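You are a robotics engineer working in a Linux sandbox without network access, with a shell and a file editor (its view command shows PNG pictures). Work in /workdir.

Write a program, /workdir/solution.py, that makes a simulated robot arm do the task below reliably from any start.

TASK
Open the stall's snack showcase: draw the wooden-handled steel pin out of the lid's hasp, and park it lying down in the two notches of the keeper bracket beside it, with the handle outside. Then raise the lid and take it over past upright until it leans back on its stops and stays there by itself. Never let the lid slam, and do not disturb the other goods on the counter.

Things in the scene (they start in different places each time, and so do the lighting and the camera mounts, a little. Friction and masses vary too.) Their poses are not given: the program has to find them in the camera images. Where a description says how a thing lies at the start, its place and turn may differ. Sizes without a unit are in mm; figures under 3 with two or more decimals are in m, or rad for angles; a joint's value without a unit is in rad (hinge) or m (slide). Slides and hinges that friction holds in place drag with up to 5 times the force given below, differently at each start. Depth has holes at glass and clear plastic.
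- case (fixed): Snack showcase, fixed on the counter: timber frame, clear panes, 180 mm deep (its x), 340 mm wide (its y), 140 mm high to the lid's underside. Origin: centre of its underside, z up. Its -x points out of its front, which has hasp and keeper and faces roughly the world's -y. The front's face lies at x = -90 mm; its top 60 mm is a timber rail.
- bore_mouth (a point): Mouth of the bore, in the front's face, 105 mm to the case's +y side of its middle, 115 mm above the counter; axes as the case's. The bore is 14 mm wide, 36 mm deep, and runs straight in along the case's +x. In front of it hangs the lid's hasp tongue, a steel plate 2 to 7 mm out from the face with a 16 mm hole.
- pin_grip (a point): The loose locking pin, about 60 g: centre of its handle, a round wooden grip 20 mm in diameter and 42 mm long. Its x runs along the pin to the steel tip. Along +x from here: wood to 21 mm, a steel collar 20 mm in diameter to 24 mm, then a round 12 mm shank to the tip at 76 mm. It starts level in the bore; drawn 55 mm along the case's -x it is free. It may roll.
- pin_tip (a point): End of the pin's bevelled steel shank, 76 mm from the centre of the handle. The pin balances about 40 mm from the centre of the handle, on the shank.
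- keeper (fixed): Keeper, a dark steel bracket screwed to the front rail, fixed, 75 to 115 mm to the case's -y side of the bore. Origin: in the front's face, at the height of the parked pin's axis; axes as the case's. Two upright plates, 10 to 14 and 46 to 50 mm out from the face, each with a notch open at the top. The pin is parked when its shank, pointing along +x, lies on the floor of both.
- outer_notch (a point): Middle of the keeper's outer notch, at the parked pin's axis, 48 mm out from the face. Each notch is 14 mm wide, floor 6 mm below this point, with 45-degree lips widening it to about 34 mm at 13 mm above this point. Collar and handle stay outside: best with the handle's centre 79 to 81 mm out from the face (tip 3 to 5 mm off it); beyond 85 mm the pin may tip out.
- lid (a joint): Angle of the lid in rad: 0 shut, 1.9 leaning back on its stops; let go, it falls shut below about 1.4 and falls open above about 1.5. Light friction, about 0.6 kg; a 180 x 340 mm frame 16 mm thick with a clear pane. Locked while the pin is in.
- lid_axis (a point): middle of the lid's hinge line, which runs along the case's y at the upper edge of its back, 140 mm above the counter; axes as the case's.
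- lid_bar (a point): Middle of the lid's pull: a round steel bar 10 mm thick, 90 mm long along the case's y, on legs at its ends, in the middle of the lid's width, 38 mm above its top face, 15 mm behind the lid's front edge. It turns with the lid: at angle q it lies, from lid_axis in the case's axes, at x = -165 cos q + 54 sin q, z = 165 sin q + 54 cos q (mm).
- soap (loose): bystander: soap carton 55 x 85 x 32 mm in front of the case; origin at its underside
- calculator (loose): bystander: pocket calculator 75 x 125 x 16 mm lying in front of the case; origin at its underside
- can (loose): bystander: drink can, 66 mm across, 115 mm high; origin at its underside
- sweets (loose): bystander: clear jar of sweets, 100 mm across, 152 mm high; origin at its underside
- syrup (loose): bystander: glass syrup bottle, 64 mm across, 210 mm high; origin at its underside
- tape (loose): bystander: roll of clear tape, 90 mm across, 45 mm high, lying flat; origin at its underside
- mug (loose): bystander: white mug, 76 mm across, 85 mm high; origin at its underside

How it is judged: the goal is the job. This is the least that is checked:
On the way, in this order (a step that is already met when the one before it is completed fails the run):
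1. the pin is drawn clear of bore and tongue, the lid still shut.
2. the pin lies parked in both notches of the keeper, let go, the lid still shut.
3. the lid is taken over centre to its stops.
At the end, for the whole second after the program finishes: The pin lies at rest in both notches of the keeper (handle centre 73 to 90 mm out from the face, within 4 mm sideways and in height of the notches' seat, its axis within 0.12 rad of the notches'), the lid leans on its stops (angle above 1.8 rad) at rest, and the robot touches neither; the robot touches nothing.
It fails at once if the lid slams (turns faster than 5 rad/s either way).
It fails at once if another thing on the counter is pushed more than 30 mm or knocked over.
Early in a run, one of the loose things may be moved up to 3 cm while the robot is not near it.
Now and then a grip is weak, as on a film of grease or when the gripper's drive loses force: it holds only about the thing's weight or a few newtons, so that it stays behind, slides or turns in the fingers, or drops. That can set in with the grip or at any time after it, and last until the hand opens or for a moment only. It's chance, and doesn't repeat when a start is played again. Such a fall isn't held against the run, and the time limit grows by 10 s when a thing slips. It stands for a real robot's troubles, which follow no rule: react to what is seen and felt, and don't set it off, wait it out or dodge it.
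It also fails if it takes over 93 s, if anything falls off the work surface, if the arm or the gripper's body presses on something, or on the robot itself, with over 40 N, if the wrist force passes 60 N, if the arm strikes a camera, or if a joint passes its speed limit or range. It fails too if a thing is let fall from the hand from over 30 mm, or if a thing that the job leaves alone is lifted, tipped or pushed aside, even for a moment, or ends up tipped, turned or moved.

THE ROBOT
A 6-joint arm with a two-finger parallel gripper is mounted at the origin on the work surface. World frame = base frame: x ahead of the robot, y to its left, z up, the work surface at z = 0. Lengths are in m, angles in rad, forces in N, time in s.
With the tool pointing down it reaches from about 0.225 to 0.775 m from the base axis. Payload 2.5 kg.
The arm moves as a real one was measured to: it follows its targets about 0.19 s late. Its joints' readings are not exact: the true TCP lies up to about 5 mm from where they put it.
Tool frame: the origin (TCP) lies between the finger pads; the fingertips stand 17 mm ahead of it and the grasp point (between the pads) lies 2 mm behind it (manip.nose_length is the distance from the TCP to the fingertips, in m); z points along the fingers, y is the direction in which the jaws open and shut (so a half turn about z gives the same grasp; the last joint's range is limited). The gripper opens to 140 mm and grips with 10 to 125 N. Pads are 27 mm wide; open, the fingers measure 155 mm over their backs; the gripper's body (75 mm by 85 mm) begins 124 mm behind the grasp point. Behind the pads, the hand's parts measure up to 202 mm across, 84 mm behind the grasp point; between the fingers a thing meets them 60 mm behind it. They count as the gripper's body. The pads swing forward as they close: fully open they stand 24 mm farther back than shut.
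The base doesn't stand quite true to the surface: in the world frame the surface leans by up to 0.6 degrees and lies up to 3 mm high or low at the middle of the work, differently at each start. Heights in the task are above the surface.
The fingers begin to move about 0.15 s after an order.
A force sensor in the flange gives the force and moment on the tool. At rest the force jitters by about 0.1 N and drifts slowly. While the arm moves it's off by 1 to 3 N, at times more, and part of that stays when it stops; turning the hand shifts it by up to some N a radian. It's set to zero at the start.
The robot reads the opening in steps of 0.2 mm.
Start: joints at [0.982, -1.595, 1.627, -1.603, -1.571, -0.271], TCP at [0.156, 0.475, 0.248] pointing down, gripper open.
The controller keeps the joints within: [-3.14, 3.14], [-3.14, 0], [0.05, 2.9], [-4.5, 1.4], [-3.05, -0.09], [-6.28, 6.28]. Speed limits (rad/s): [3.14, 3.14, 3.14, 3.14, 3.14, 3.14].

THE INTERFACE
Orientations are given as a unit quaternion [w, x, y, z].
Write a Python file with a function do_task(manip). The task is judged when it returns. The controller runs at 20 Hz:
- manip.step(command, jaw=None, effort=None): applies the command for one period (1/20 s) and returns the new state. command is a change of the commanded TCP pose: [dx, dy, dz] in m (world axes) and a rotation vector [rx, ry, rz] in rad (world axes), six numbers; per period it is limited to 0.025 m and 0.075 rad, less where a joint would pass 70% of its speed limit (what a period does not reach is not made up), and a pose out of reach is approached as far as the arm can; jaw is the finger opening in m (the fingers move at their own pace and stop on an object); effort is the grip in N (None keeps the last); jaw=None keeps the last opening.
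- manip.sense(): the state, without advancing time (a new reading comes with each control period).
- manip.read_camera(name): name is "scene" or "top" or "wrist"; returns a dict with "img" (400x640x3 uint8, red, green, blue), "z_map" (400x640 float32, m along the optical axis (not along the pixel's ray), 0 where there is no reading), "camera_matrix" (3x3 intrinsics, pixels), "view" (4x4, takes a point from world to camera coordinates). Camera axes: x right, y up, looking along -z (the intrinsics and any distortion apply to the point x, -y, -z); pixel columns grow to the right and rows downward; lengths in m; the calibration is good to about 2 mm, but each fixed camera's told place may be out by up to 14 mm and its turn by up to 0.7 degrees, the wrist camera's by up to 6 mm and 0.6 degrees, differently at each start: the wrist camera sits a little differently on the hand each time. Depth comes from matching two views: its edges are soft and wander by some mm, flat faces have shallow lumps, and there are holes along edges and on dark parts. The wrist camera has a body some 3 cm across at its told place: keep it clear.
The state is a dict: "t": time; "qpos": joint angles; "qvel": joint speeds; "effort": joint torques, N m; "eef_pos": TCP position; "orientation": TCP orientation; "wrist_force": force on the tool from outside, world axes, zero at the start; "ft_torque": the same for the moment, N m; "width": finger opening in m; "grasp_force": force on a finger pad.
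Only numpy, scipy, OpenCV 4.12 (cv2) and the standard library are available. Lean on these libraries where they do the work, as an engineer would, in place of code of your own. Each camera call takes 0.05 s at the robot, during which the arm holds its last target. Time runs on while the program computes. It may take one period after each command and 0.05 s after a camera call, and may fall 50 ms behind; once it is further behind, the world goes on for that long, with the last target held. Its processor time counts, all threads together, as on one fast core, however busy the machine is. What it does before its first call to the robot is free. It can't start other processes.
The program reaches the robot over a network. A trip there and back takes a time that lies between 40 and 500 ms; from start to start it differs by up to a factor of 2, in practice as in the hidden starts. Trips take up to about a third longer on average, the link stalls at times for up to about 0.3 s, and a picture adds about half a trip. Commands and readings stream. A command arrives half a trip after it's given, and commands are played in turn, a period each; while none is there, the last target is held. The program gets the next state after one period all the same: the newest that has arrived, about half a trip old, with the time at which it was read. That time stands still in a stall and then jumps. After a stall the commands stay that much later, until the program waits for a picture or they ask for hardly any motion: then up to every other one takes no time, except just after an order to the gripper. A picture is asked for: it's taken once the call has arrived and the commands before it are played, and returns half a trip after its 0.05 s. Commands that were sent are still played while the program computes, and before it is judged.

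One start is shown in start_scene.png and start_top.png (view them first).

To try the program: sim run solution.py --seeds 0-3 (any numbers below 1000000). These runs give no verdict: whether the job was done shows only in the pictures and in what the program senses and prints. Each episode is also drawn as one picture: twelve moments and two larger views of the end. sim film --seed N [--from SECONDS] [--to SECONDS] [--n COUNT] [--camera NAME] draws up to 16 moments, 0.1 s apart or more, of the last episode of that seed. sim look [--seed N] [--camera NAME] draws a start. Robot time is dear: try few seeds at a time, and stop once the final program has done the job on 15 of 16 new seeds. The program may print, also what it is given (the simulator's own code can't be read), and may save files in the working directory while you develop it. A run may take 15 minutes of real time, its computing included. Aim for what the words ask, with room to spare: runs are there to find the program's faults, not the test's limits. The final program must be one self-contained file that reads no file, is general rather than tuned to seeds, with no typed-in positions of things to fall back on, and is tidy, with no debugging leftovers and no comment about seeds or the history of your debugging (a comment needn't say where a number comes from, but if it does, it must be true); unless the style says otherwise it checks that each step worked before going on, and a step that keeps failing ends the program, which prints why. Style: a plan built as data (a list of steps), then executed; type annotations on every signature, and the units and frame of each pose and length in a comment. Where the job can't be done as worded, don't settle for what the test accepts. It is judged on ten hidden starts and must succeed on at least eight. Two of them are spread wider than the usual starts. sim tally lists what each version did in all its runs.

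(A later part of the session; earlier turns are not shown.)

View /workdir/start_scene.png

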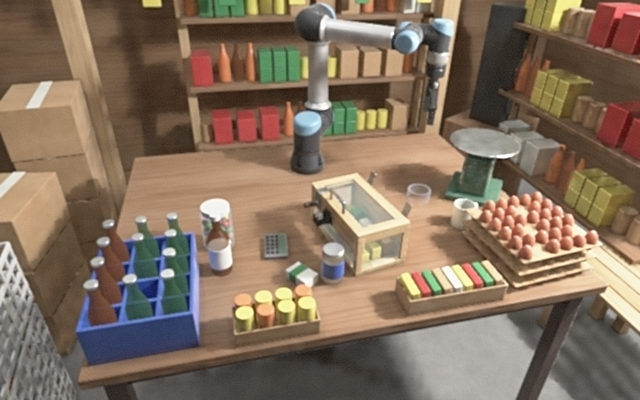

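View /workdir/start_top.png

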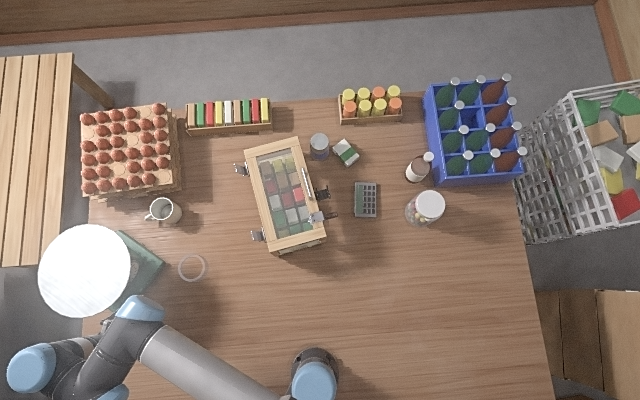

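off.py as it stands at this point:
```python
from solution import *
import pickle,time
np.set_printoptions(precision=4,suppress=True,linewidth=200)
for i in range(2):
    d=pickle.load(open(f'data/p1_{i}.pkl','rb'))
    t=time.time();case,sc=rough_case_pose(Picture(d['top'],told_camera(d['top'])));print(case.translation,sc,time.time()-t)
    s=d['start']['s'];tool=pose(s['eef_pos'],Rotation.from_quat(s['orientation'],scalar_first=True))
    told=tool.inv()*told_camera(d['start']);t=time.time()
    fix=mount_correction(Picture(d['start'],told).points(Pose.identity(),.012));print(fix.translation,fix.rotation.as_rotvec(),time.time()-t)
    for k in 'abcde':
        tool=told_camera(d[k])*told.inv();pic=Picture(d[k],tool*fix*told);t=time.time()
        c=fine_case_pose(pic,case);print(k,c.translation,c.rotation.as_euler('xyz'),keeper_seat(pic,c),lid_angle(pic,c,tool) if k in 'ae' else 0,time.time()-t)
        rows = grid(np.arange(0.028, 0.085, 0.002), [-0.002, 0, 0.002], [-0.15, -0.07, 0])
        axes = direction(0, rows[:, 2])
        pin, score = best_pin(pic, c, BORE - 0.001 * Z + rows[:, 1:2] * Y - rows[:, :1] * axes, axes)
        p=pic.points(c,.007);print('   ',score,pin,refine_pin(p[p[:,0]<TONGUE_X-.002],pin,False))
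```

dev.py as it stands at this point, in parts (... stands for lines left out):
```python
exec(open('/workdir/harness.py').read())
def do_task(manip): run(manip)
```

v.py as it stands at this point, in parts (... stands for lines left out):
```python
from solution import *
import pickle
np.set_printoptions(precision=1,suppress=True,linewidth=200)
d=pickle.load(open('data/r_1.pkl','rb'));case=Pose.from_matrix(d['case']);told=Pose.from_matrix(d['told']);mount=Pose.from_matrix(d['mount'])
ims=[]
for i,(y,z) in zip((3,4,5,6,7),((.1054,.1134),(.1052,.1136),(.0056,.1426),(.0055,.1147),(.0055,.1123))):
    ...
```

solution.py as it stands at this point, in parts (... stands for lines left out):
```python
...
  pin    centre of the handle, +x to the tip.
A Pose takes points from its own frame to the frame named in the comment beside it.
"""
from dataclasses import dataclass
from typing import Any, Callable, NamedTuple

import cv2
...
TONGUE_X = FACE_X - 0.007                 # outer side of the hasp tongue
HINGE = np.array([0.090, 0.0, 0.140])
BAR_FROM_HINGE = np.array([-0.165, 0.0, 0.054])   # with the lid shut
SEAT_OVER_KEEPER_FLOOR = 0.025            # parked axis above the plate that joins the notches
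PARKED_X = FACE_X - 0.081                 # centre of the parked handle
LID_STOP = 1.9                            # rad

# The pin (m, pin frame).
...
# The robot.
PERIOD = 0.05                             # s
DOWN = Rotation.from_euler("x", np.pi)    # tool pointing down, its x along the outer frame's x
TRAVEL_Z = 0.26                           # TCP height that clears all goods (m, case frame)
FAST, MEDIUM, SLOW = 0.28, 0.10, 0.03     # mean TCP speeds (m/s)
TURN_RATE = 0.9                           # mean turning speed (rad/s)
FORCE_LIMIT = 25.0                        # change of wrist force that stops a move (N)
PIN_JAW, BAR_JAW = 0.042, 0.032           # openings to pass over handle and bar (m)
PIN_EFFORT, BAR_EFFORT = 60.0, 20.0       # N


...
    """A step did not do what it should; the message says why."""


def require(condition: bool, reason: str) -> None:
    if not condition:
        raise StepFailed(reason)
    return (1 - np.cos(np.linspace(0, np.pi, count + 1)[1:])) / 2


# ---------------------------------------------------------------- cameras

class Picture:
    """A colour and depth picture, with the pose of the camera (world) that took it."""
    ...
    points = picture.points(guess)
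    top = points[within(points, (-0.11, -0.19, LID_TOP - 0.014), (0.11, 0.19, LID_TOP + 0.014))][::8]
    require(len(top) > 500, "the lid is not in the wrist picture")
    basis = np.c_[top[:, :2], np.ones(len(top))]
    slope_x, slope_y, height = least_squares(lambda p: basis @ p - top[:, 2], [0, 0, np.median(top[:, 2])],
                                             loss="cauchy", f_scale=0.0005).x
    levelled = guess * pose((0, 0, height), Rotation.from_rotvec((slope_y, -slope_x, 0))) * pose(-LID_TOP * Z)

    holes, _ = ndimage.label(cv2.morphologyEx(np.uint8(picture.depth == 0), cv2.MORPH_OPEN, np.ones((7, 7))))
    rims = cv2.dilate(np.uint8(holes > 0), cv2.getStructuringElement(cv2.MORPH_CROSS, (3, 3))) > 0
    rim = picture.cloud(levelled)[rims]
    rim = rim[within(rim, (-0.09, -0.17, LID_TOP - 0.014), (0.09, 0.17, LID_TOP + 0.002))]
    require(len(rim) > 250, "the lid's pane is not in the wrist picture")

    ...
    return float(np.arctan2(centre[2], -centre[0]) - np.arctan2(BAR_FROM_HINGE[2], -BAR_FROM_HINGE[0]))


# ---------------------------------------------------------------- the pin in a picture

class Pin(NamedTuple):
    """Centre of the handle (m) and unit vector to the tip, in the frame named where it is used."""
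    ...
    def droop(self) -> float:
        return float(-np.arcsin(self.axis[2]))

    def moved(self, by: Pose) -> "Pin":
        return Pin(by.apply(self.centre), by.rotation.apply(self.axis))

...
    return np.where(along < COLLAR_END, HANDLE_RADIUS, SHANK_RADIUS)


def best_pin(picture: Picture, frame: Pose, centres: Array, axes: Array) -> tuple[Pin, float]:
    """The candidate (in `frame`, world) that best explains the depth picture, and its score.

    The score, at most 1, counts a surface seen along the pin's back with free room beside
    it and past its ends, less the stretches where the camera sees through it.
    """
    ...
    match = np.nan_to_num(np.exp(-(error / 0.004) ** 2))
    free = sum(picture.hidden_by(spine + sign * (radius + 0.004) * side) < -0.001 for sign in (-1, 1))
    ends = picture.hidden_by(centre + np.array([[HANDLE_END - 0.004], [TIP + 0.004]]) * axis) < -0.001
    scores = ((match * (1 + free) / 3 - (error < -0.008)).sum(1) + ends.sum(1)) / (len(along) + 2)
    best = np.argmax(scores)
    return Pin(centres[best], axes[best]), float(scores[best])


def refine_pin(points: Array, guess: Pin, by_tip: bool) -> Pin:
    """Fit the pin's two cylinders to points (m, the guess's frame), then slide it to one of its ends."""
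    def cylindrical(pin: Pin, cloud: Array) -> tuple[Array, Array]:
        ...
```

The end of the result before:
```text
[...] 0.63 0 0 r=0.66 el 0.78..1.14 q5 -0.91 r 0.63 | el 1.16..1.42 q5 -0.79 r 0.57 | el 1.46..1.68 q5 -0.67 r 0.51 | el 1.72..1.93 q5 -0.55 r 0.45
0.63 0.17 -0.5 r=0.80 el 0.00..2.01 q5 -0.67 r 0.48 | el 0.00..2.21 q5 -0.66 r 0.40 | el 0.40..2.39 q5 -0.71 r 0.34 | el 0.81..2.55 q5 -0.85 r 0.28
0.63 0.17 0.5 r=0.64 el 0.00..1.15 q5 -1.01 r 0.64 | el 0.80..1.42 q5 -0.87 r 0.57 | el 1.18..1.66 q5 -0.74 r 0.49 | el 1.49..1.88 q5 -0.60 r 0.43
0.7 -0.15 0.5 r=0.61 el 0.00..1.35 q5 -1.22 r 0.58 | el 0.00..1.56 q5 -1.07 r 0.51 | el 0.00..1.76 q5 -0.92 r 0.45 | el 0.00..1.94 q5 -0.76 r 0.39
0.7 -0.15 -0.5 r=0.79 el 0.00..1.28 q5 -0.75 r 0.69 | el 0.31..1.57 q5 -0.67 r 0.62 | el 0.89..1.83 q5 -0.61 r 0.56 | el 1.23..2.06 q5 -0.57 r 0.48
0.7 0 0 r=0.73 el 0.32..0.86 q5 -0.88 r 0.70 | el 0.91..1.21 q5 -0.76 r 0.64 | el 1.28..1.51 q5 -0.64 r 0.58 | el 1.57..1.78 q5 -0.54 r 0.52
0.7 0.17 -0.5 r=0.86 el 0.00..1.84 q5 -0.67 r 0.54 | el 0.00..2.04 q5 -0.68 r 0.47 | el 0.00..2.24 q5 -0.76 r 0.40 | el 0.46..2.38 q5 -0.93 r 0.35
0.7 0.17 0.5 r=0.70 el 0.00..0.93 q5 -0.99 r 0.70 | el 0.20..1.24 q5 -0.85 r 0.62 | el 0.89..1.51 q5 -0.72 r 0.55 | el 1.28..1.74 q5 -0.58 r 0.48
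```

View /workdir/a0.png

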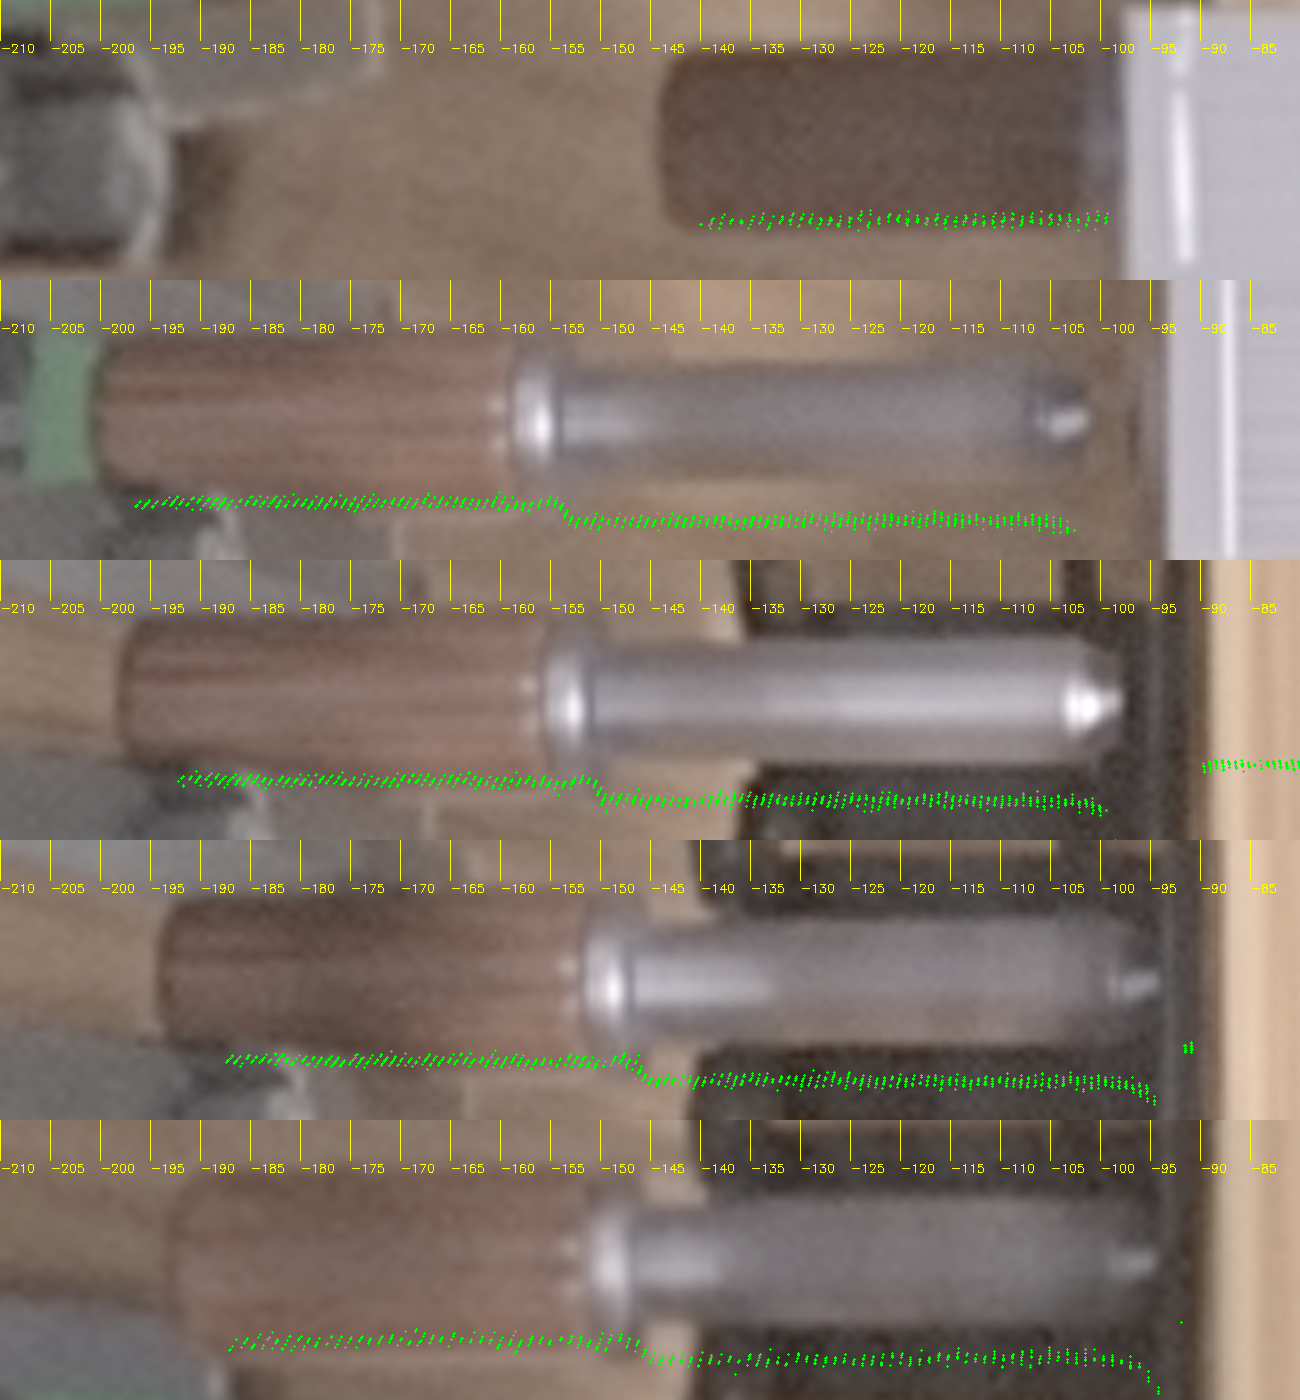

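```bash
cd /workdir; python3 - <<'E'
s=open('solution.py').read()
head=s[:s.index("def refine_pin(")]
head=head.replace("from dataclasses import dataclass\n","from collections import Counter\nfrom contextlib import suppress\nfrom itertools import product\n")
head=head.replace("SEAT_OVER_KEEPER_FLOOR = 0.025            #","SEAT_OVER_KEEPER_FLOOR = 0.0235           #")
head=head.replace("LID_STOP = 1.9                            # rad","""HOVER = 0.029                             # height over the seat at which the pin clears the notches' lips
LID_STOP = 1.9                            # rad""")
head=head.replace("PIN_EFFORT, BAR_EFFORT = 60.0, 20.0       # N","""PIN_EFFORT, BAR_EFFORT, LIGHT_EFFORT = 45.0, 18.0, 10.0   # N
FINGERTIP, PAD_HALF = 0.017, 0.0135       # fingertips' z and pads' half width (m, tool frame)
PARKABLE_PITCH = (-0.2, 0.65)             # turns of the pin in the fingers that the hand can make up for (rad)""")
head=head.replace("TRAVEL_Z = 0.26  ","TRAVEL_Z = 0.245 ")
head=head.replace('''def require(''','''class GripSlack(StepFailed):
    """The force on the pads fell away during a move."""


def require(''')
head=head.replace('''    holes, _ = ndimage.label(cv2.morphologyEx(np.uint8(picture.depth == 0), cv2.MORPH_OPEN, np.ones((7, 7))))
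    rims = cv2.dilate(np.uint8(holes > 0), cv2.getStructuringElement(cv2.MORPH_CROSS, (3, 3))) > 0
    rim = picture.cloud(levelled)[rims]
''','''    holes = ndimage.binary_opening(picture.depth == 0, np.ones((7, 7)))
    rim = picture.cloud(levelled)[ndimage.binary_dilation(holes)]
''')
head=head.replace('''# ---------------------------------------------------------------- the pin in a picture
''','''def free_spot(picture: Picture, case: Pose, near: Array) -> Array:
    """A patch of bare counter in front of the case, from the top picture (m, case frame)."""
    cell, corner, size = 0.01, np.array([-0.7, -0.5]), 110   # m, m (case frame), cells
    points = picture.points(case, np.inf)
    points = points[within(points[:, :2], corner, corner + cell * size)]
    slope_x, slope_y, height = fit_plane(points[abs(points[:, 2]) < 0.04][::20], 0.002)
    raised = abs(points[:, 2] - points[:, :2] @ (slope_x, slope_y) - height) > 0.009
    cells = ((points[:, :2] - corner) // cell).astype(int)
    bare = np.zeros((size, size), bool)
    bare[tuple(cells[~raised].T)] = True
    bare[tuple(cells[raised].T)] = False
    bare = ndimage.median_filter(bare, 3)
    spots = corner + (np.argwhere(ndimage.distance_transform_edt(bare) * cell > 0.105) + 0.5) * cell
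    spots = np.c_[spots, np.zeros(len(spots))]
    reach = np.linalg.norm(case.apply(spots)[:, :2], axis=1)
    spots = spots[(spots[:, 0] < FACE_X - 0.06) & (reach > 0.32) & (reach < 0.68)]
    require(len(spots) > 0, "there is no bare patch of counter to lay the pin on")
    return spots[np.argmin(np.linalg.norm(spots - near, axis=1))]


# ---------------------------------------------------------------- the pin in a picture
''')
head=head.replace('''    basis = np.c_[top[:, :2], np.ones(len(top))]
    slope_x, slope_y, height = least_squares(lambda p: basis @ p - top[:, 2], [0, 0, np.median(top[:, 2])],
                                             loss="cauchy", f_scale=0.0005).x
''','''    slope_x, slope_y, height = fit_plane(top, 0.0005)
''')
head=head.replace('''# ---------------------------------------------------------------- cameras
''','''def fit_plane(points: Array, noise: float) -> Array:
    """Slopes along x and y, and height at the origin (m), of the plane that most points (m) lie on."""
    basis = np.c_[points[:, :2], np.ones(len(points))]
    return least_squares(lambda p: basis @ p - points[:, 2], [0, 0, np.median(points[:, 2])],
                         loss="cauchy", f_scale=noise).x


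# ---------------------------------------------------------------- cameras
''')
head=head.replace('''    def moved(self, by: Pose)''','''    def distance(self, points: Array) -> Array:
        """Distance (m) of points from the pin's centre line."""
        along = np.clip((points - self.centre) @ self.axis, HANDLE_END, TIP)
        return np.linalg.norm(points - self.centre - along[:, None] * self.axis, axis=1)

    def moved(self, by: Pose)''')
head=head.replace('''def best_pin(picture: Picture, frame: Pose, centres: Array, axes: Array) -> tuple[Pin, float]:
    """The candidate (in `frame`, world) that best explains the depth picture, and its score.

    The score,''','''def pin_scores(picture: Picture, frame: Pose, centres: Array, axes: Array) -> Array:
    """How well each candidate pin (m, in `frame`, whose pose is in world) explains the depth picture.

    The score,''')
head=head.replace('''    scores = ((match * (1 + free) / 3 - (error < -0.008)).sum(1) + ends.sum(1)) / (len(along) + 2)
    best''','''    return ((match * (1 + free) / 3 - (error < -0.008)).sum(1) + ends.sum(1)) / (len(along) + 2)


def best_pin(picture: Picture, frame: Pose, centres: Array, axes: Array) -> tuple[Pin, float]:
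    """The candidate with the highest of the pin_scores, and that score."""
    scores = pin_scores(picture, frame, centres, axes)
    best''')
tail='''def refine_pin(points: Array, guess: Pin) -> Pin:
    """Fit the pin's two cylinders to points (m, in the guess's frame).

    Lengthwise it is placed by the step at the collar or, if that is hidden, by the handle's end.
    """
    def cylindrical(pin: Pin, cloud: Array) -> tuple[Array, Array]:
        offsets = cloud - pin.centre
        return offsets @ pin.axis, np.linalg.norm(np.cross(offsets, pin.axis), axis=1)

    def nudged(p: Array) -> Pin:
        return Pin(guess.centre + p[:2] @ across, unit(guess.axis + p[2:] @ across))

    def errors(p: Array) -> Array:
        along, radius = cylindrical(nudged(p), near)
        return np.r_[radius - pin_radius(along), 0.005 * p[2:]]

    points = points[guess.distance(points) < 0.02]
    across = np.linalg.svd(guess.axis[None])[2][1:]
    params = np.zeros(4)
    for band in (0.004, 0.002):
        along, radius = cylindrical(nudged(params), points)
        near = points[(abs(radius - pin_radius(along)) < band) & (along > HANDLE_END + 0.003)
                      & (along < TIP - 0.006) & (abs(along - COLLAR_END) > 0.006)]
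        require(len(near) > 25, "too little of the pin is in the wrist picture")
        params = least_squares(errors, params, loss="soft_l1", f_scale=0.0005).x

    pin = nudged(params)
    back = unit(np.cross(np.cross(pin.axis, near.mean(0) - pin.centre), pin.axis))
    offsets = points - pin.centre
    on_back = (abs(offsets @ np.cross(pin.axis, back)) < 0.004) & (offsets @ back > 0)
    along, radius = cylindrical(pin, points[on_back])
    thick = np.sort(along[(abs(radius - HANDLE_RADIUS) < 0.002) & (along < COLLAR_END + 0.012)])
    thin = np.sort(along[(abs(radius - SHANK_RADIUS) < 0.002) & (along > COLLAR_END - 0.012)])
    slide = 0.0
    if min(len(thick), len(thin)) > 10 and abs(thin[2] - thick[-3]) < 0.006:
        slide = (thin[2] + thick[-3]) / 2 - COLLAR_END
    elif len(thick) > 10:
        slide = thick[2] - 0.003 - HANDLE_END   # the last 3 mm are lost in the depth edge
    return Pin(pin.centre + slide * pin.axis, pin.axis)


def outside_case(points: Array) -> Array:
    """Mask of the points (m, case frame) that are not on the case's body or its hasp."""
    return ~(np.all(abs(points[..., :2]) < CASE_HALF + 0.003, axis=-1)
             | within(points, (TONGUE_X - 0.002, BORE[1] - 0.02, 0.09), (0, BORE[1] + 0.02, 0.17)))


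def on_hand(points: Array) -> Array:
    """Mask of the points (m, tool frame) that may belong to the hand itself."""
    return within(points, (-0.05, -0.12, -0.3), (0.05, 0.12, FINGERTIP + 0.01))


def pin_in_hasp(picture: Picture, case: Pose) -> Pin | None:
    """The pin (case frame) if it is in the bore, also when partly drawn and sagging."""
    out, aside, droop = grid(np.arange(0.028, 0.082, 0.002), [-0.002, 0, 0.002], np.arange(-0.3, 0.01, 0.06)).T
    axes = direction(0, droop)
    guess, score = best_pin(picture, case, BORE - 0.001 * Z + aside[:, None] * Y - out[:, None] * axes, axes)
    if score < 0.3:
        return None
    points = picture.points(case, 0.007)
    centre = refine_pin(points[outside_case(points)], guess).centre
    sag = BORE[2] - 0.001 - centre[2]
    return Pin(centre, direction(0, -np.arctan2(sag, FACE_X - centre[0]) if sag > 0.002 else 0))


def pin_in_keeper(picture: Picture, case: Pose, seat: Array) -> Pin | None:
    """The pin (case frame) if it lies along the keeper's notches, near its seat (m)."""
    centres = seat + grid(np.arange(-0.02, 0.011, 0.002), [-0.002, 0, 0.002], [-0.002, 0, 0.002])
    guess, score = best_pin(picture, case, centres, np.tile(X, (len(centres), 1)))
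    points = picture.points(case, 0.007)
    return refine_pin(points[outside_case(points)], guess) if score > 0.55 else None


def pin_anywhere(picture: Picture, case: Pose, tool: Pose) -> Pin | None:
    """The pin (case frame) wherever it lies: every brown ridge is tried as its handle. Poses in world."""
    cloud = picture.cloud(case)
    height = np.nan_to_num(cloud[..., 2]).astype(np.float32)
    ridge = cv2.morphologyEx(height, cv2.MORPH_TOPHAT, np.ones((25, 25), np.uint8))
    red, green, blue = np.moveaxis(cv2.blur(picture.rgb, (3, 3)).astype(float), -1, 0)
    brown = (green < 0.8 * red) & (green > 0.5 * red) & (blue < green)
    seeds = cloud[brown & (ridge > 0.005) & (picture.jump < 0.005) & (height > 0.012) & (height < 0.15)]
    seeds = seeds[outside_case(seeds) & (np.linalg.norm(seeds - BORE, axis=1) < 0.45)
                  & ~on_hand((tool.inv() * case).apply(seeds))]
    if len(seeds) == 0:
        return None
    seeds = seeds[np.unique(seeds // 0.005, axis=0, return_index=True)[1]]
    seeds = seeds[::1 + len(seeds) // 200] - HANDLE_RADIUS * Z
    axes = direction(*grid(np.arange(0, 2 * np.pi, 0.1), [-0.6, -0.4, -0.15, 0.08, 0.3, 0.55, 0.8]).T)
    scores = [best_pin(picture, case, np.tile(seed, (len(axes), 1)), axes) for seed in seeds]

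    nudges = grid(*[(-1, 0, 1)] * 5)
    found = []
    for pin, score in sorted(scores, key=lambda entry: -entry[1])[:6]:
        for size in (0.004, 0.003, 0.002, 0.001):
            across = np.linalg.svd(pin.axis[None])[2][1:]
            pin, score = best_pin(picture, case, pin.centre + size * nudges[:, :3],
                                  unit(pin.axis + 20 * size * nudges[:, 3:] @ across))
        found.append((pin, score))
    pin, score = max(found, key=lambda entry: entry[1])
    if score < 0.5:
        return None
    points = picture.points(case, 0.007)
    points = points[outside_case(points) & (points[:, 2] > 0.005)]
    return refine_pin(points, refine_pin(points, pin))


# ---------------------------------------------------------------- choosing grasps

def hand_clearance(points: Array, jaw: float) -> float:
    """Sideways room (m) between points (m, tool frame) and the hand, coming in along z with this opening."""
    points = points[points[:, 2] < FINGERTIP + 0.002]
    back = -points[:, 2]
    half_x = np.interp(back, [0.045, 0.05, 0.11, 0.12], [PAD_HALF, 0.02, 0.02, 0.042])
    half_x += np.where((back > 0.185) & (points[:, 0] > 0), 0.06, 0)   # the camera
    half_y = np.interp(back, [0.045, 0.06, 0.12], [jaw / 2 + 0.0075, jaw / 2 + 0.032, 0.068])
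    return float(np.maximum(abs(points[:, 0]) - half_x, abs(points[:, 1]) - half_y).min(initial=np.inf))


def choose_grasp(pin: Pin, seen: Array) -> tuple[Pose, float]:
    """TCP pose and opening (m) for a loose pin that keep clear of the points seen (m); all in the case frame."""
    walls = grid(np.linspace(-1, 1, 37), np.linspace(-1, 1, 69), np.linspace(0, LID_TOP, 27))
    walls = walls[abs(walls[:, :2]).max(1) == 1] * np.r_[CASE_HALF, 1]
    points = np.r_[seen[pin.distance(seen) > HANDLE_RADIUS + 0.003], walls]
    points = points[np.linalg.norm(points[:, :2] - pin.centre[:2], axis=1) < 0.2]
    points = points[points[:, 2] > pin.centre[2] - 0.03]
    near = np.linalg.norm(points - pin.centre, axis=1) < 0.05
    points = points[np.unique(points // np.where(near, 0.002, 0.006)[:, None] + 0.5 * near[:, None],
                              axis=0, return_index=True)[1]]
    points = points[near_hand_column(points, pin.centre)]
    heading = about(Z, np.arctan2(pin.axis[1], pin.axis[0]))
    options = []
    for lean, roll, along, beyond in product((0, -0.25, -0.5, 0.25, 0.5), (0, -0.2, 0.2, -0.4, 0.4),
                                             (0.002, -0.006, 0.008), (0.016, 0.007, 0.003)):
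        # lean: hand's top towards the tip; beyond: fingertips' lowest corner past the pin's axis.
        rotation = heading * about(Y, lean) * about(X, roll) * DOWN
        depth = (beyond - PAD_HALF * abs(np.sin(lean))) / np.cos(lean)
        if depth < -0.001:
            continue
        grasp = pose(pin.centre + along * pin.axis, rotation) * pose((depth - FINGERTIP) * Z)
        local = grasp.inv().apply(points)
        pitch = pin.droop - lean
        effort = (abs(pitch) + 2 * abs(roll) + 20 * abs(along - 0.002) - 60 * min(depth, 0.012)
                  + 2 * (not PARKABLE_PITCH[0] < pitch < PARKABLE_PITCH[1]))
        for jaw in (0.036, 0.028):
            room = min(hand_clearance(local, jaw), (jaw - 2 * HANDLE_RADIUS) / 2, 0.006)
            options.append((1000 * room - effort, room, grasp, jaw))
    _, room, grasp, jaw = max(options, key=lambda option: option[0])
    require(room > 0.001, "the pin lies where the fingers cannot reach it without pushing something")
    return grasp, jaw


def near_hand_column(points: Array, centre: Array) -> Array:
    """Mask of the points (m) in the upward cone over `centre` that a leaning hand can occupy."""
    return np.linalg.norm(points[:, :2] - centre[:2], axis=1) < 0.05 + 1.5 * (points[:, 2] - centre[2]).clip(0)


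def elbow_angle(tool: Pose) -> float:
    """The elbow's bend (rad, 0 when stretched or out of reach) at a TCP pose (world).

    The lengths (m) are a UR5e's with this gripper; they reproduce the robot's own readings.
    """
    shoulder_z, upper_arm, forearm, wrist_aside, wrist_link, wrist_to_tcp = 0.1625, 0.425, 0.3922, 0.1333, 0.0997, 0.3264
    wrist = tool.apply(-wrist_to_tcp * Z)
    base = about(Z, np.arctan2(wrist[1], wrist[0]) - np.arcsin(min(1, wrist_aside / np.hypot(*wrist[:2]))))
    end = base.inv().apply(wrist - wrist_link * unit(np.cross(tool.rotation.apply(Z), base.apply(Y))))
    span = np.hypot(end[0], end[2] - shoulder_z)
    return float(np.arccos(np.clip((span ** 2 - upper_arm ** 2 - forearm ** 2) / (2 * upper_arm * forearm), -1, 1)))


class BarHold(NamedTuple):
    """How the hand leans (rad) on the lid's bar.

    It leans to the front on the shut lid and a little to the back on the open one, so that
    the jaws lie across the bar's path and the lid's weight rests on a finger.
    """
    shut: float       # about the case's y
    open: float
    sideways: float   # towards the case's +y, which brings the wrist nearer the robot's base

    def at(self, angle: float, back: float = 0.0) -> Pose:
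        """The TCP pose (case frame) at a lid angle (rad), drawn back along the fingers by `back` (m)."""
        lean = np.interp(angle, [0, LID_STOP], [self.shut, self.open])
        rotation = about(Y, lean) * about(X, -self.sideways) * about(Z, -np.pi / 2) * DOWN
        depth = 0.004 - 0.005 * self.sideways
        return pose(HINGE + about(Y, angle).apply(BAR_FROM_HINGE), rotation) * pose((depth - back) * Z)


def choose_bar_hold(case: Pose) -> BarHold:
    """The first hold, in order of preference, that keeps the elbow well bent; else the one that bends it most."""
    def least_bend(hold: BarHold) -> float:
        stations = [(0, BAR_STANDOFF), (0.6, 0), (1.2, 0), (LID_STOP, 0), (LID_STOP, BAR_STANDOFF)]
        return min(0.7, *(elbow_angle(case * hold.at(*station)) for station in stations))

    return max((BarHold(shut, opened, sideways) for (shut, opened), sideways
                in product([(-0.9, 0.15), (-0.75, 0.0), (-0.6, -0.1)], (0.0, 0.2, 0.4, 0.6))), key=least_bend)


# ---------------------------------------------------------------- the robot

class Robot:
    """Smooth, force-guarded TCP moves and calibrated wrist pictures. Poses are in world."""

    def __init__(self, manip: Any) -> None:
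        self.manip = manip
        self.state: dict[str, Any] = manip.sense()
        self.target = self.measured                      # the commanded TCP pose
        self.told_mount = self.mount = Pose.identity()   # wrist camera (tool frame): as told, corrected

    @property
    def measured(self) -> Pose:
        return pose(self.state["eef_pos"], Rotation.from_quat(self.state["orientation"], scalar_first=True))

    @property
    def force(self) -> Array:
        return np.array(self.state["wrist_force"])

    def holds(self, thickness: float) -> bool:
        """Whether the fingers are shut on something of this thickness (m); the pads give a little."""
        return -0.005 < self.state["width"] - thickness < 0.003

    def command(self, goal: Pose, jaw: float | None = None, effort: float | None = None) -> None:
        """Send one period's command."""
        turn = (goal.rotation * self.target.rotation.inv()).as_rotvec()
        self.state = self.manip.step(np.r_[goal.translation - self.target.translation, turn], jaw=jaw, effort=effort)
        self.target = goal

    def settle(self) -> None:
        """Wait until the arm has come to rest at its target."""
        for _ in range(round(2.5 / PERIOD)):
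            self.command(self.target)
            error = self.target.inv() * self.measured
            if (np.linalg.norm(error.translation) < 0.0015 and error.rotation.magnitude() < 0.006
                    and abs(self.state["qvel"]).max() < 0.01):
                return
        self.target = self.measured   # the controller does not make up for commands it has cut short
        require(np.linalg.norm(error.translation) < 0.004, "the arm did not reach its target")

    def move(self, goal: Pose, speed: float, jaw: float | None = None, mind_grip: bool = False) -> None:
        """Move in a straight line at a mean speed (m/s).

        On an unexpected force it goes back to where that set in, and fails. With mind_grip
        it also stops when a firm grip goes slack.
        """
        start, force, grip = self.target, self.force, self.state["grasp_force"]
        shift = goal.translation - start.translation
        turn = (goal.rotation * start.rotation.inv()).as_rotvec()
        if abs(self.state["qpos"][5] + turn @ start.rotation.apply(Z)) > 5.9:   # the last joint's range
            turn -= 2 * np.pi * unit(turn)
        free = self.measured
        for share in ease(max(np.linalg.norm(shift) / speed, np.linalg.norm(turn) / TURN_RATE, 0.3)):
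            self.command(pose(start.translation + share * shift, Rotation.from_rotvec(share * turn) * start.rotation), jaw)
            load = np.linalg.norm(self.force - force)
            if load < FORCE_LIMIT / 3:
                free = self.measured
            elif load > FORCE_LIMIT:
                self.retreat(free)
                raise StepFailed(f"the hand met a force of {load:.0f} N")
            if mind_grip and grip > PIN_EFFORT / 2 and self.state["grasp_force"] < PIN_EFFORT / 4:
                raise GripSlack("the grip went slack")

    def retreat(self, goal: Pose) -> None:
        """Bring the target back to a nearby pose quickly."""
        way = self.target.inv() * goal
        count = int(max(np.linalg.norm(way.translation) / 0.015, way.rotation.magnitude() / 0.05)) + 1
        for _ in range(count):
            self.command(self.target * pose(way.translation / count, way.rotation ** (1 / count)))

    def set_jaw(self, opening: float, effort: float | None = None) -> None:
        """Order an opening (m) and wait until the fingers have reached it or stopped on something."""
        widths = {self.state["t"]: self.state["width"]}   # by time of reading: the link may stall
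        self.command(self.target, opening, effort)
        for _ in range(round(2.5 / PERIOD)):
            self.command(self.target)
            widths[self.state["t"]] = self.state["width"]
            history = list(widths.values())
            if abs(history[-1] - opening) < 0.002 or (history[0] - history[-1] > 0.002 and len(history) > 5
                                                      and np.ptp(history[-5:]) < 0.0005):
                return

    def look(self) -> tuple[Picture, Pose]:
        """A wrist picture taken at rest, and the TCP pose at that moment."""
        self.settle()
        frame = self.manip.read_camera("wrist")
        self.state = self.manip.sense()
        tool = told_camera(frame) * self.told_mount.inv()
        return Picture(frame, tool * self.mount), tool


# ---------------------------------------------------------------- the job

class Job:
    """The steps of the task and what they have found out. Poses are in the case frame unless noted."""

    def __init__(self, manip: Any) -> None:
        self.robot = Robot(manip)
        self.overview: Picture | None = None   # from the top camera, at the start
        self.case = Pose.identity()            # world
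        self.seat = np.zeros(3)                # centre of the parked handle (m)
        self.pin = Pin(np.zeros(3), X)         # where the pin was last seen
        self.held = Pin(np.zeros(3), X)        # the pin in the hand (tool frame)
        self.grasp = Pose.identity()           # TCP pose for gripping the pin
        self.jaw = PIN_JAW                     # opening for that grasp (m)
        self.bar_hold = BarHold(0, 0, 0)
        self.lid = 0.0                         # the lid's angle (rad)

    @property
    def tool(self) -> Pose:
        """The commanded TCP pose."""
        return self.case.inv() * self.robot.target

    def go(self, goal: Pose, speed: float, jaw: float | None = None, mind_grip: bool = False) -> None:
        self.robot.move(self.case * goal, speed, jaw, mind_grip)

    def shift(self, by: Array, speed: float, mind_grip: bool = False) -> None:
        self.go(pose(by) * self.tool, speed, mind_grip=mind_grip)

    def travel(self, goal: Pose, jaw: float | None = None) -> None:
        """Go to a pose from above: straight if it is near, else up and over the goods."""
        start = self.tool
        far = np.linalg.norm((goal.translation - start.translation)[:2]) > 0.08
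        if far or (start.inv() * goal).rotation.magnitude() > 0.3:
            if start.translation[2] < TRAVEL_Z - 0.01:
                self.shift((TRAVEL_Z - start.translation[2]) * Z, BRISK)
            self.go(pose(max(0, TRAVEL_Z - goal.translation[2]) * Z) * goal, FAST, jaw)
        self.go(goal, BRISK, jaw)

    # -- the case

    def find_case(self) -> None:
        frame = self.robot.manip.read_camera("top")
        self.overview = Picture(frame, told_camera(frame))
        self.case, match = rough_case_pose(self.overview)
        require(match > 0.35, "the case is not in the top picture")

    def calibrate_wrist_camera(self) -> None:
        robot = self.robot
        frame = robot.manip.read_camera("wrist")
        robot.told_mount = robot.measured.inv() * told_camera(frame)
        fingers = Picture(frame, robot.told_mount).points(Pose.identity(), 0.012)
        robot.mount = mount_correction(fingers) * robot.told_mount

    def measure_case(self) -> None:
        self.travel(pose(VIEWPOINTS[0], DOWN), PIN_JAW)
        picture, _ = self.robot.look()
        self.case = fine_case_pose(picture, self.case)
        self.seat = keeper_seat(picture, self.case)
        self.bar_hold = choose_bar_hold(self.case)

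    # -- the pin

    def in_hasp(self, pin: Pin) -> bool:
        return bool(pin.tip[0] > TONGUE_X - 0.004 and np.linalg.norm((pin.tip - BORE)[1:]) < 0.012)

    def find_pin(self) -> None:
        """Find the pin, in the hasp or wherever it has got to, and choose how to grip it."""
        for viewpoint in VIEWPOINTS:
            self.travel(pose(viewpoint, DOWN), PIN_JAW if viewpoint == VIEWPOINTS[0] else WIDE_JAW)
            picture, tool = self.robot.look()
            if pin := pin_in_hasp(picture, self.case):
                self.pin, self.jaw = pin, PIN_JAW
                self.grasp = pose(pin.centre, about(Y, pin.droop) * DOWN)
                return
            if pin := pin_in_keeper(picture, self.case, self.seat) or pin_anywhere(picture, self.case, tool):
                self.plan_loose_grasp(pin, picture, tool)
                return
        raise StepFailed("the pin is nowhere to be seen")

    def plan_loose_grasp(self, pin: Pin, picture: Picture, tool: Pose) -> None:
        """Choose the grasp for a pin seen in a wrist picture taken at the TCP pose `tool` (world)."""
        seen = picture.points(self.case, 0.008)
        self.pin = pin
        self.grasp, self.jaw = choose_grasp(pin, seen[~on_hand((tool.inv() * self.case).apply(seen))])

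    def grip_pin(self) -> None:
        self.travel(self.grasp * pose(-0.06 * Z), self.jaw)
        if not self.in_hasp(self.pin):   # a loose pin may have rolled on: look again from close by
            picture, tool = self.robot.look()
            pin = pin_anywhere(picture, self.case, tool, self.pin.centre)
            require(pin is not None, "the pin is no longer where it was seen")
            self.plan_loose_grasp(pin, picture, tool)
            self.go(self.grasp * pose(-0.06 * Z), MEDIUM, self.jaw)
        self.go(self.grasp, 0.7 * MEDIUM)
        self.robot.settle()
        self.robot.set_jaw(0.0, PIN_EFFORT)
        self.held = self.pin.moved(self.tool.inv())

    def check_pin_grip(self) -> None:
        require(self.robot.holds(2 * HANDLE_RADIUS), "the fingers did not shut on the handle")
        require(self.robot.state["grasp_force"] > PIN_EFFORT / 2, "the grip on the handle is slack")

    def see_held_pin(self) -> None:
        """Measure how the pin lies between the fingers."""
        picture, tool = self.robot.look()
        require(self.robot.holds(2 * HANDLE_RADIUS), "the pin is no longer in the hand")
        x, z, pitch = grid(np.arange(-0.021, 0.034, 0.003), np.arange(-0.009, 0.031, 0.003), np.arange(-0.7, 2.3, 0.06)).T
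        self.held, score = best_pin(picture, tool, np.outer(x, X) + np.outer(z, Z), direction(0, -pitch))
        to_case = self.case.inv() * tool
        if score < 0.25:   # the fingers hide only a pin that hangs straight down
            self.held = Pin(np.zeros(3), to_case.rotation.inv().apply(-Z))
        elif self.held_pitch < 1.0:
            points = picture.points(tool, 0.007)
            self.held = refine_pin(points[(abs(points[:, 1]) < 0.008) & outside_case(to_case.apply(points))], self.held)
        self.pin = self.held.moved(to_case)

    @property
    def held_pitch(self) -> float:
        """How far the pin has turned in the fingers, its tip away from the palm (rad)."""
        return float(np.arctan2(self.held.axis[2], self.held.axis[0]))

    def level_at(self, centre: Array) -> Pose:
        """The TCP pose that holds the pin level along +x, its handle at `centre` (m)."""
        rotation = DOWN * about(Y, self.held_pitch)
        return pose(centre - rotation.apply(self.held.centre * (X + Z)), rotation)

    def take_pin(self) -> None:
        if self.in_hasp(self.pin):
            self.draw_pin()
        else:
            self.lift_pin()

    def draw_pin(self) -> None:
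        """Pull the pin out along its own axis, and further if it has slid in the fingers."""
        axis = self.pin.axis
        self.shift(0.0007 * Z, SLOW)   # off the bore's floor
        for _ in range(2):
            goal = pose((TONGUE_X - 0.015 - self.pin.tip[0]) * axis) * self.tool
            try:
                self.go(goal, 1.3 * SLOW, mind_grip=True)
            except GripSlack:
                if self.held.moved(self.tool).tip[0] > FACE_X + 0.003:
                    raise
                self.go(goal, SLOW)
            self.see_held_pin()
            if not self.in_hasp(self.pin) or self.held.centre[0] > 0.02:
                return

    def lift_pin(self) -> None:
        """Lift a loose pin and bring it in front of the keeper."""
        self.shift(0.035 * Z, 0.5 * MEDIUM, mind_grip=True)
        if np.linalg.norm(self.pin.centre - self.seat) > 0.03 or self.pin.axis[0] < 0.9:
            line = np.linspace(self.pin.centre, self.pin.tip, 9)
            overhung = line[within(line, (FACE_X - 0.065, self.seat[1] - 0.04, 0), (FACE_X, self.seat[1] + 0.04, 0.08))]
            if len(overhung):   # out from under the keeper
                self.shift((FACE_X - 0.065 - overhung[:, 0].max()) * X, MEDIUM, mind_grip=True)
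            self.robot.settle()
            require(self.robot.holds(2 * HANDLE_RADIUS), "the pin stayed behind")
            self.travel(pose(self.seat + (-0.025, 0, 0.085), DOWN))
        self.see_held_pin()

    def check_pin_free(self) -> None:
        require(not self.in_hasp(self.pin), "the pin stayed behind in the hasp")

    def over_notches(self) -> bool:
        """Whether the pin was last seen about level between the notches' lips."""
        return bool(within(self.pin.centre - self.seat, (-0.012, -0.004, -0.005), (0.004, 0.004, 0.018))
                    and abs(self.pin.droop) < 0.3)

    def carry_pin(self) -> None:
        """Bring the pin between the notches' lips, leaning the hand if the pin has turned in it."""
        for _ in range(3):
            require(PARKABLE_PITCH[0] < self.held_pitch < PARKABLE_PITCH[1] and self.held.centre[0] > -0.011,
                    "the pin has moved too far in the fingers")
            rise = self.seat[2] + HOVER - min(self.pin.centre[2], self.pin.tip[2])
            with suppress(GripSlack):
                if rise > 0:
                    self.shift(rise * Z, 0.7 * MEDIUM, mind_grip=True)
                self.go(self.level_at(self.seat + (-0.002, 0, HOVER)), MEDIUM, mind_grip=True)
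                if abs(self.pin.droop) < 0.12:   # else first see whether it has stayed level
                    self.go(self.level_at(self.seat + (-0.001, 0, 0.011)), SLOW, mind_grip=True)
            self.see_held_pin()
            if self.over_notches():
                return

    def check_over_notches(self) -> None:
        require(self.over_notches(), "the pin is not over the notches")

    def seated(self) -> bool:
        """Whether the pin was last seen lying on the floor of both notches."""
        return bool(within(self.pin.centre - self.seat, (-0.003, -0.003, -0.004), (0.005, 0.003, 0.002))
                    and self.pin.axis[0] > np.cos(0.07))

    def seat_pin(self) -> None:
        """Lower the pin onto the notches' floors, which level it if it droops."""
        for _ in range(3):
            self.shift(self.seat - self.pin.centre, 0.5 * SLOW)
            self.see_held_pin()
            if self.seated() or not self.over_notches():
                return

    def check_seated(self) -> None:
        require(self.seated(), "the pin does not lie in the notches")

    def let_go(self) -> None:
        self.robot.set_jaw(max(self.jaw, self.robot.state["width"]))
        self.go(self.tool * pose(-0.06 * Z), MEDIUM)

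    def check_parked(self) -> None:
        picture, _ = self.robot.look()
        pin = pin_in_keeper(picture, self.case, self.seat)
        require(pin is not None, "the pin is not in the keeper")
        self.pin = pin
        require(self.seated(), "the pin does not lie properly in the keeper")

    def put_pin_down(self) -> None:
        """Free the hand for a new grip without letting the pin fall."""
        self.robot.settle()
        if self.robot.holds(2 * HANDLE_RADIUS) and np.linalg.norm((self.tool.inv() * self.grasp).translation) > 0.003:
            self.see_held_pin()
            self.robot.command(self.robot.target, 0.0, LIGHT_EFFORT)   # so that it gives when it meets something
            if self.in_hasp(self.pin):
                self.shift(max(0, FACE_X + 0.032 - self.pin.tip[0]) * self.pin.axis, SLOW)
            elif self.tool.translation[2] < 0.09:
                self.lower_pin(self.grasp.translation[2])
            else:
                self.move_to_free_spot()
                self.lower_pin(FINGERTIP + 0.007)
            self.robot.settle()
        self.let_go()

    def move_to_free_spot(self) -> None:
        spot = free_spot(self.overview, self.case, self.tool.translation)
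        rise = self.seat[2] + HOVER - min(self.pin.centre[2], self.pin.tip[2])
        self.shift(max(0, rise) * Z - 0.01 * X, MEDIUM)
        rotation = DOWN * about(Y, np.clip(self.held_pitch, -0.4, 0.4))
        self.go(pose(spot + self.tool.translation[2] * Z, rotation), BRISK)
        self.go(pose(spot + 0.125 * Z, rotation), BRISK)
        self.see_held_pin()

    def lower_pin(self, height: float) -> None:
        """Lower the TCP to a height (m); a drooping pin is stood on its tip and swung down about it."""
        start = self.tool
        arm = start.translation - self.pin.tip
        length, backward = np.linalg.norm(arm), -unit(start.rotation.apply(X) * (X + Y))
        tip_z = height - FINGERTIP
        steep, flat = np.arctan2(arm[2], arm @ backward), np.arcsin(FINGERTIP / length)
        if steep < flat:
            self.shift((height - start.translation[2]) * Z, 0.6 * MEDIUM)
            return
        tip = np.r_[self.pin.tip[:2], tip_z]
        self.go(pose(tip + arm, start.rotation), 0.6 * MEDIUM)
        for share in ease(1.5 * (steep - flat)):
            angle = steep + share * (flat - steep)
            position = tip + length * (np.cos(angle) * backward + np.sin(angle) * Z)
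            self.robot.command(self.case * pose(position, start.rotation))

    # -- the lid

    def see_lid(self) -> None:
        picture, tool = self.robot.look()
        self.lid = lid_angle(picture, self.case, tool)

    def grip_bar(self) -> None:
        self.travel(self.bar_hold.at(self.lid, BAR_STANDOFF), BAR_JAW)
        self.see_lid()
        self.lid += 0.008   # so that the fingers lift the lid as they shut, not press it down
        self.go(self.bar_hold.at(self.lid, BAR_STANDOFF), MEDIUM)
        self.go(self.bar_hold.at(self.lid), 0.6 * MEDIUM)
        self.robot.settle()
        self.robot.set_jaw(0.0, BAR_EFFORT)

    def check_bar_in_hand(self) -> None:
        require(self.robot.holds(BAR_THICKNESS), "the bar is not between the fingers")

    def swing(self, end: float, force_limit: float) -> None:
        """Turn the lid to an angle (rad); stop if the bar is lost or the force changes by force_limit (N)."""
        start, force = self.lid, self.robot.force
        for share in ease(abs(end - start) / LID_RATE):
            self.lid = start + share * (end - start)
            self.robot.command(self.case * self.bar_hold.at(self.lid))
            require(self.robot.state["width"] > BAR_THICKNESS / 3, "the bar has slipped out of the fingers")
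            require(np.linalg.norm(self.robot.force - force) < force_limit, "the lid does not turn freely")
        self.robot.settle()

    def raise_lid(self) -> None:
        self.swing(LID_STOP - 0.04, 35.0)

    def release_lid(self) -> None:
        """Open slowly while going on to the stops, so that the lid sinks onto them on a finger."""
        start, width = self.lid, self.robot.state["width"]
        for share in ease(1.0):
            self.lid = start + share * (LID_STOP - start)
            self.robot.command(self.case * self.bar_hold.at(self.lid), width + share * (BAR_JAW - width))
        self.robot.set_jaw(BAR_JAW)
        self.go(self.bar_hold.at(self.lid, BAR_STANDOFF), 0.7 * MEDIUM)

    def check_lid_open(self) -> None:
        self.see_lid()
        require(self.lid > LID_STOP - 0.07, "the lid does not lean on its stops")

    def put_lid_down(self) -> None:
        """Free the hand for a new grip: a lid that would fall shut is lowered first."""
        if BAR_THICKNESS / 3 < self.robot.state["width"] < BAR_JAW - 0.004:
            if self.lid > 1.6:
                self.swing(LID_STOP - 0.04, np.inf)
                self.release_lid()
                return
            self.swing(0.01, np.inf)
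        self.robot.set_jaw(BAR_JAW)
        self.go(self.bar_hold.at(self.lid, BAR_STANDOFF), MEDIUM)
        self.lid = LID_STOP if self.lid > 1.6 else 0.0


# ---------------------------------------------------------------- the plan

class Step(NamedTuple):
    name: str
    actions: tuple[Callable[[Job], None], ...]     # what to do, then the check; each may raise StepFailed
    recover: Callable[[Job], None] | None = None   # frees the hand after a failure
    resume: str | None = None                      # the step to go on from after a failure; None: this one


PLAN = [
    Step("find the case", (Job.find_case,)),
    Step("calibrate the wrist camera", (Job.calibrate_wrist_camera,)),
    Step("measure case and keeper", (Job.measure_case,)),
    Step("find the pin", (Job.find_pin,)),
    Step("grip the pin", (Job.grip_pin, Job.check_pin_grip), Job.let_go, "find the pin"),
    Step("take the pin", (Job.take_pin, Job.check_pin_free), Job.put_pin_down, "find the pin"),
    Step("carry the pin", (Job.carry_pin, Job.check_over_notches), Job.put_pin_down, "find the pin"),
    Step("seat the pin", (Job.seat_pin, Job.check_seated), Job.put_pin_down, "find the pin"),
    Step("let go of the pin", (Job.let_go, Job.check_parked), None, "find the pin"),
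    Step("grip the bar", (Job.grip_bar, Job.check_bar_in_hand), Job.put_lid_down),
    Step("raise the lid", (Job.raise_lid,), Job.put_lid_down, "grip the bar"),
    Step("let go of the lid", (Job.release_lid, Job.check_lid_open), Job.put_lid_down, "grip the bar"),
]
MAX_FAILURES = 4   # of any one step


def do_task(manip: Any) -> None:
    job = Job(manip)
    names = [step.name for step in PLAN]
    failures: Counter[str] = Counter()
    index, recover = 0, None
    while index < len(PLAN):
        step = PLAN[index]
        try:
            if recover:
                recover(job)
                index, recover = names.index(step.resume or step.name), None
                continue
            for action in step.actions:
                action(job)
            print(f"{job.robot.state['t']:5.1f} s  done: {step.name}")
            index += 1
        except StepFailed as reason:
            failures[step.name] += 1
            print(f"{job.robot.state['t']:5.1f} s  failed: {step.name}: {reason}")
            if failures[step.name] >= MAX_FAILURES:
                print(f"Giving up: '{step.name}' has failed {MAX_FAILURES} times.")
                return
            recover = step.recover
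            if not recover:
                index = names.index(step.resume or step.name)
    print("The pin is parked and the lid leans on its stops.")
'''
s=head+tail
s=s.replace("FAST, MEDIUM, SLOW = 0.28, 0.10, 0.03     # mean TCP speeds (m/s)","FAST, BRISK, MEDIUM, SLOW = 0.28, 0.15, 0.10, 0.03   # mean TCP speeds (m/s)")
s=s.replace("TURN_RATE = 0.9                           # mean turning speed (rad/s)","TURN_RATE, LID_RATE = 0.9, 0.4            # mean turning speeds of hand and lid (rad/s)")
s=s.replace("PIN_JAW, BAR_JAW = 0.042, 0.032           # openings to pass over handle and bar (m)","""PIN_JAW, BAR_JAW, WIDE_JAW = 0.042, 0.032, 0.140     # openings: over handle, over bar, for a view (m)
BAR_STANDOFF = 0.055                      # back from the bar, to look at it (m)
# TCP positions to look for the pin from (m, case frame); the first shows hasp and keeper closely.
VIEWPOINTS = [(-0.175, 0.055, 0.19), (-0.24, 0.08, 0.26), (-0.36, 0.08, 0.26), (-0.2, 0.24, 0.26), (-0.27, -0.08, 0.26)]""")
s=s.replace('''def pin_anywhere(picture: Picture, case: Pose, tool: Pose) -> Pin | None:
    """The pin (case frame) wherever it lies: every brown ridge is tried as its handle. Poses in world."""''','''def pin_anywhere(picture: Picture, case: Pose, tool: Pose, near: Array, reach: float) -> Pin | None:
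    """The pin within `reach` of `near` (m, case frame): every brown ridge is tried as its handle.

    The poses of case and TCP are in world.
    """''')
s=s.replace("(np.linalg.norm(seeds - BORE, axis=1) < 0.45)","(np.linalg.norm(seeds - near, axis=1) < reach)")
s=s.replace("or pin_anywhere(picture, self.case, tool):","or pin_anywhere(picture, self.case, tool, BORE, 0.45):")
s=s.replace("pin_anywhere(picture, self.case, tool, self.pin.centre)","pin_anywhere(picture, self.case, tool, self.pin.centre, 0.06)")
s=s.replace("np.ones((25, 25), np.uint8))","np.ones((35, 35), np.uint8))")
open('solution.py','w').write(s)
E
cat >> harness.py <<'E'
def trace(sol,r):
    f=sol.Job.see_held_pin
    def g(self): f(self); print('   held',self.held.centre*1000,'pitch %.2f'%self.held_pitch,'| pin',self.pin.centre*1000,self.pin.axis)
    sol.Job.see_held_pin=g
    h=sol.Job.see_lid
    def k(self): h(self); print('   lid %.3f'%self.lid,self.bar_hold)
    sol.Job.see_lid=k
    p=sol.Job.plan_loose_grasp
    def q(self,pin,*a):
        print('   loose',pin.centre*1000,pin.axis); p(self,pin,*a); print('   grasp',self.grasp.translation*1000,self.grasp.rotation.apply([0,0,1]),self.jaw)
    sol.Job.plan_loose_grasp=q
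    ss=sol.Job.seated
    def s2(self):
        v=ss(self); print('   seat err',(self.pin.centre-self.seat)*1000,v); return v
    sol.Job.seated=s2
E
cat > dev.py <<'E'
exec(open('/workdir/harness.py').read())
def do_task(manip): run(manip,lambda sol,r,i:trace(sol,r))
E
cat > off.py <<'E'
from solution import *
import pickle,time
np.set_printoptions(precision=4,suppress=True,linewidth=200)
d=pickle.load(open('data/r_1.pkl','rb'));case=Pose.from_matrix(d['case']);told=Pose.from_matrix(d['told']);mount=Pose.from_matrix(d['mount'])
def P(i):
    f=d['pics'][i][1];t=told_camera(f)*told.inv();return Picture(f,t*mount),t
top=Picture(d['pics'][0][1],told_camera(d['pics'][0][1]))
t=time.time();print(free_spot(top,case,np.array([-.18,.1,.1])),time.time()-t)
print(choose_bar_hold(case))
for i in(3,7):
    p,tl=P(i);t=time.time();print(pin_in_hasp(p,case),pin_in_keeper(p,case,d['seat']),time.time()-t)
    t=time.time();pin=pin_anywhere(p,case,tl,BORE,.45);print(pin,time.time()-t)
seen=p.points(case,.008);t=time.time();g,j=choose_grasp(pin,seen[~on_hand((tl.inv()*case).apply(seen))]);print(g.as_matrix(),j,time.time()-t)
E
python3 off.py
```

```text
[-0.355  0.235  0.   ] 0.3849503993988037
BarHold(shut=-0.9, open=0.15, sideways=0.2)
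Pin(centre=array([-0.121 ,  0.1054,  0.1134]), axis=array([ 1.,  0., -0.])) None 0.4383566379547119
Pin(centre=array([-0.2058, -0.3232,  0.0394]), axis=array([-0.9833, -0.1802, -0.0256])) 1.322549819946289
None Pin(centre=array([-0.1699,  0.0055,  0.1123]), axis=array([0.9999, 0.0049, 0.0098])) 0.12619328498840332
Pin(centre=array([-0.1695,  0.0055,  0.1123]), axis=array([0.9999, 0.0049, 0.0097])) 0.9580326080322266
[[ 1.      0.0049  0.     -0.1675]
 [ 0.0049 -1.     -0.      0.0055]
 [ 0.      0.     -1.      0.1133]
 [ 0.      0.      0.      1.    ]] 0.036 0.49384546279907227
```

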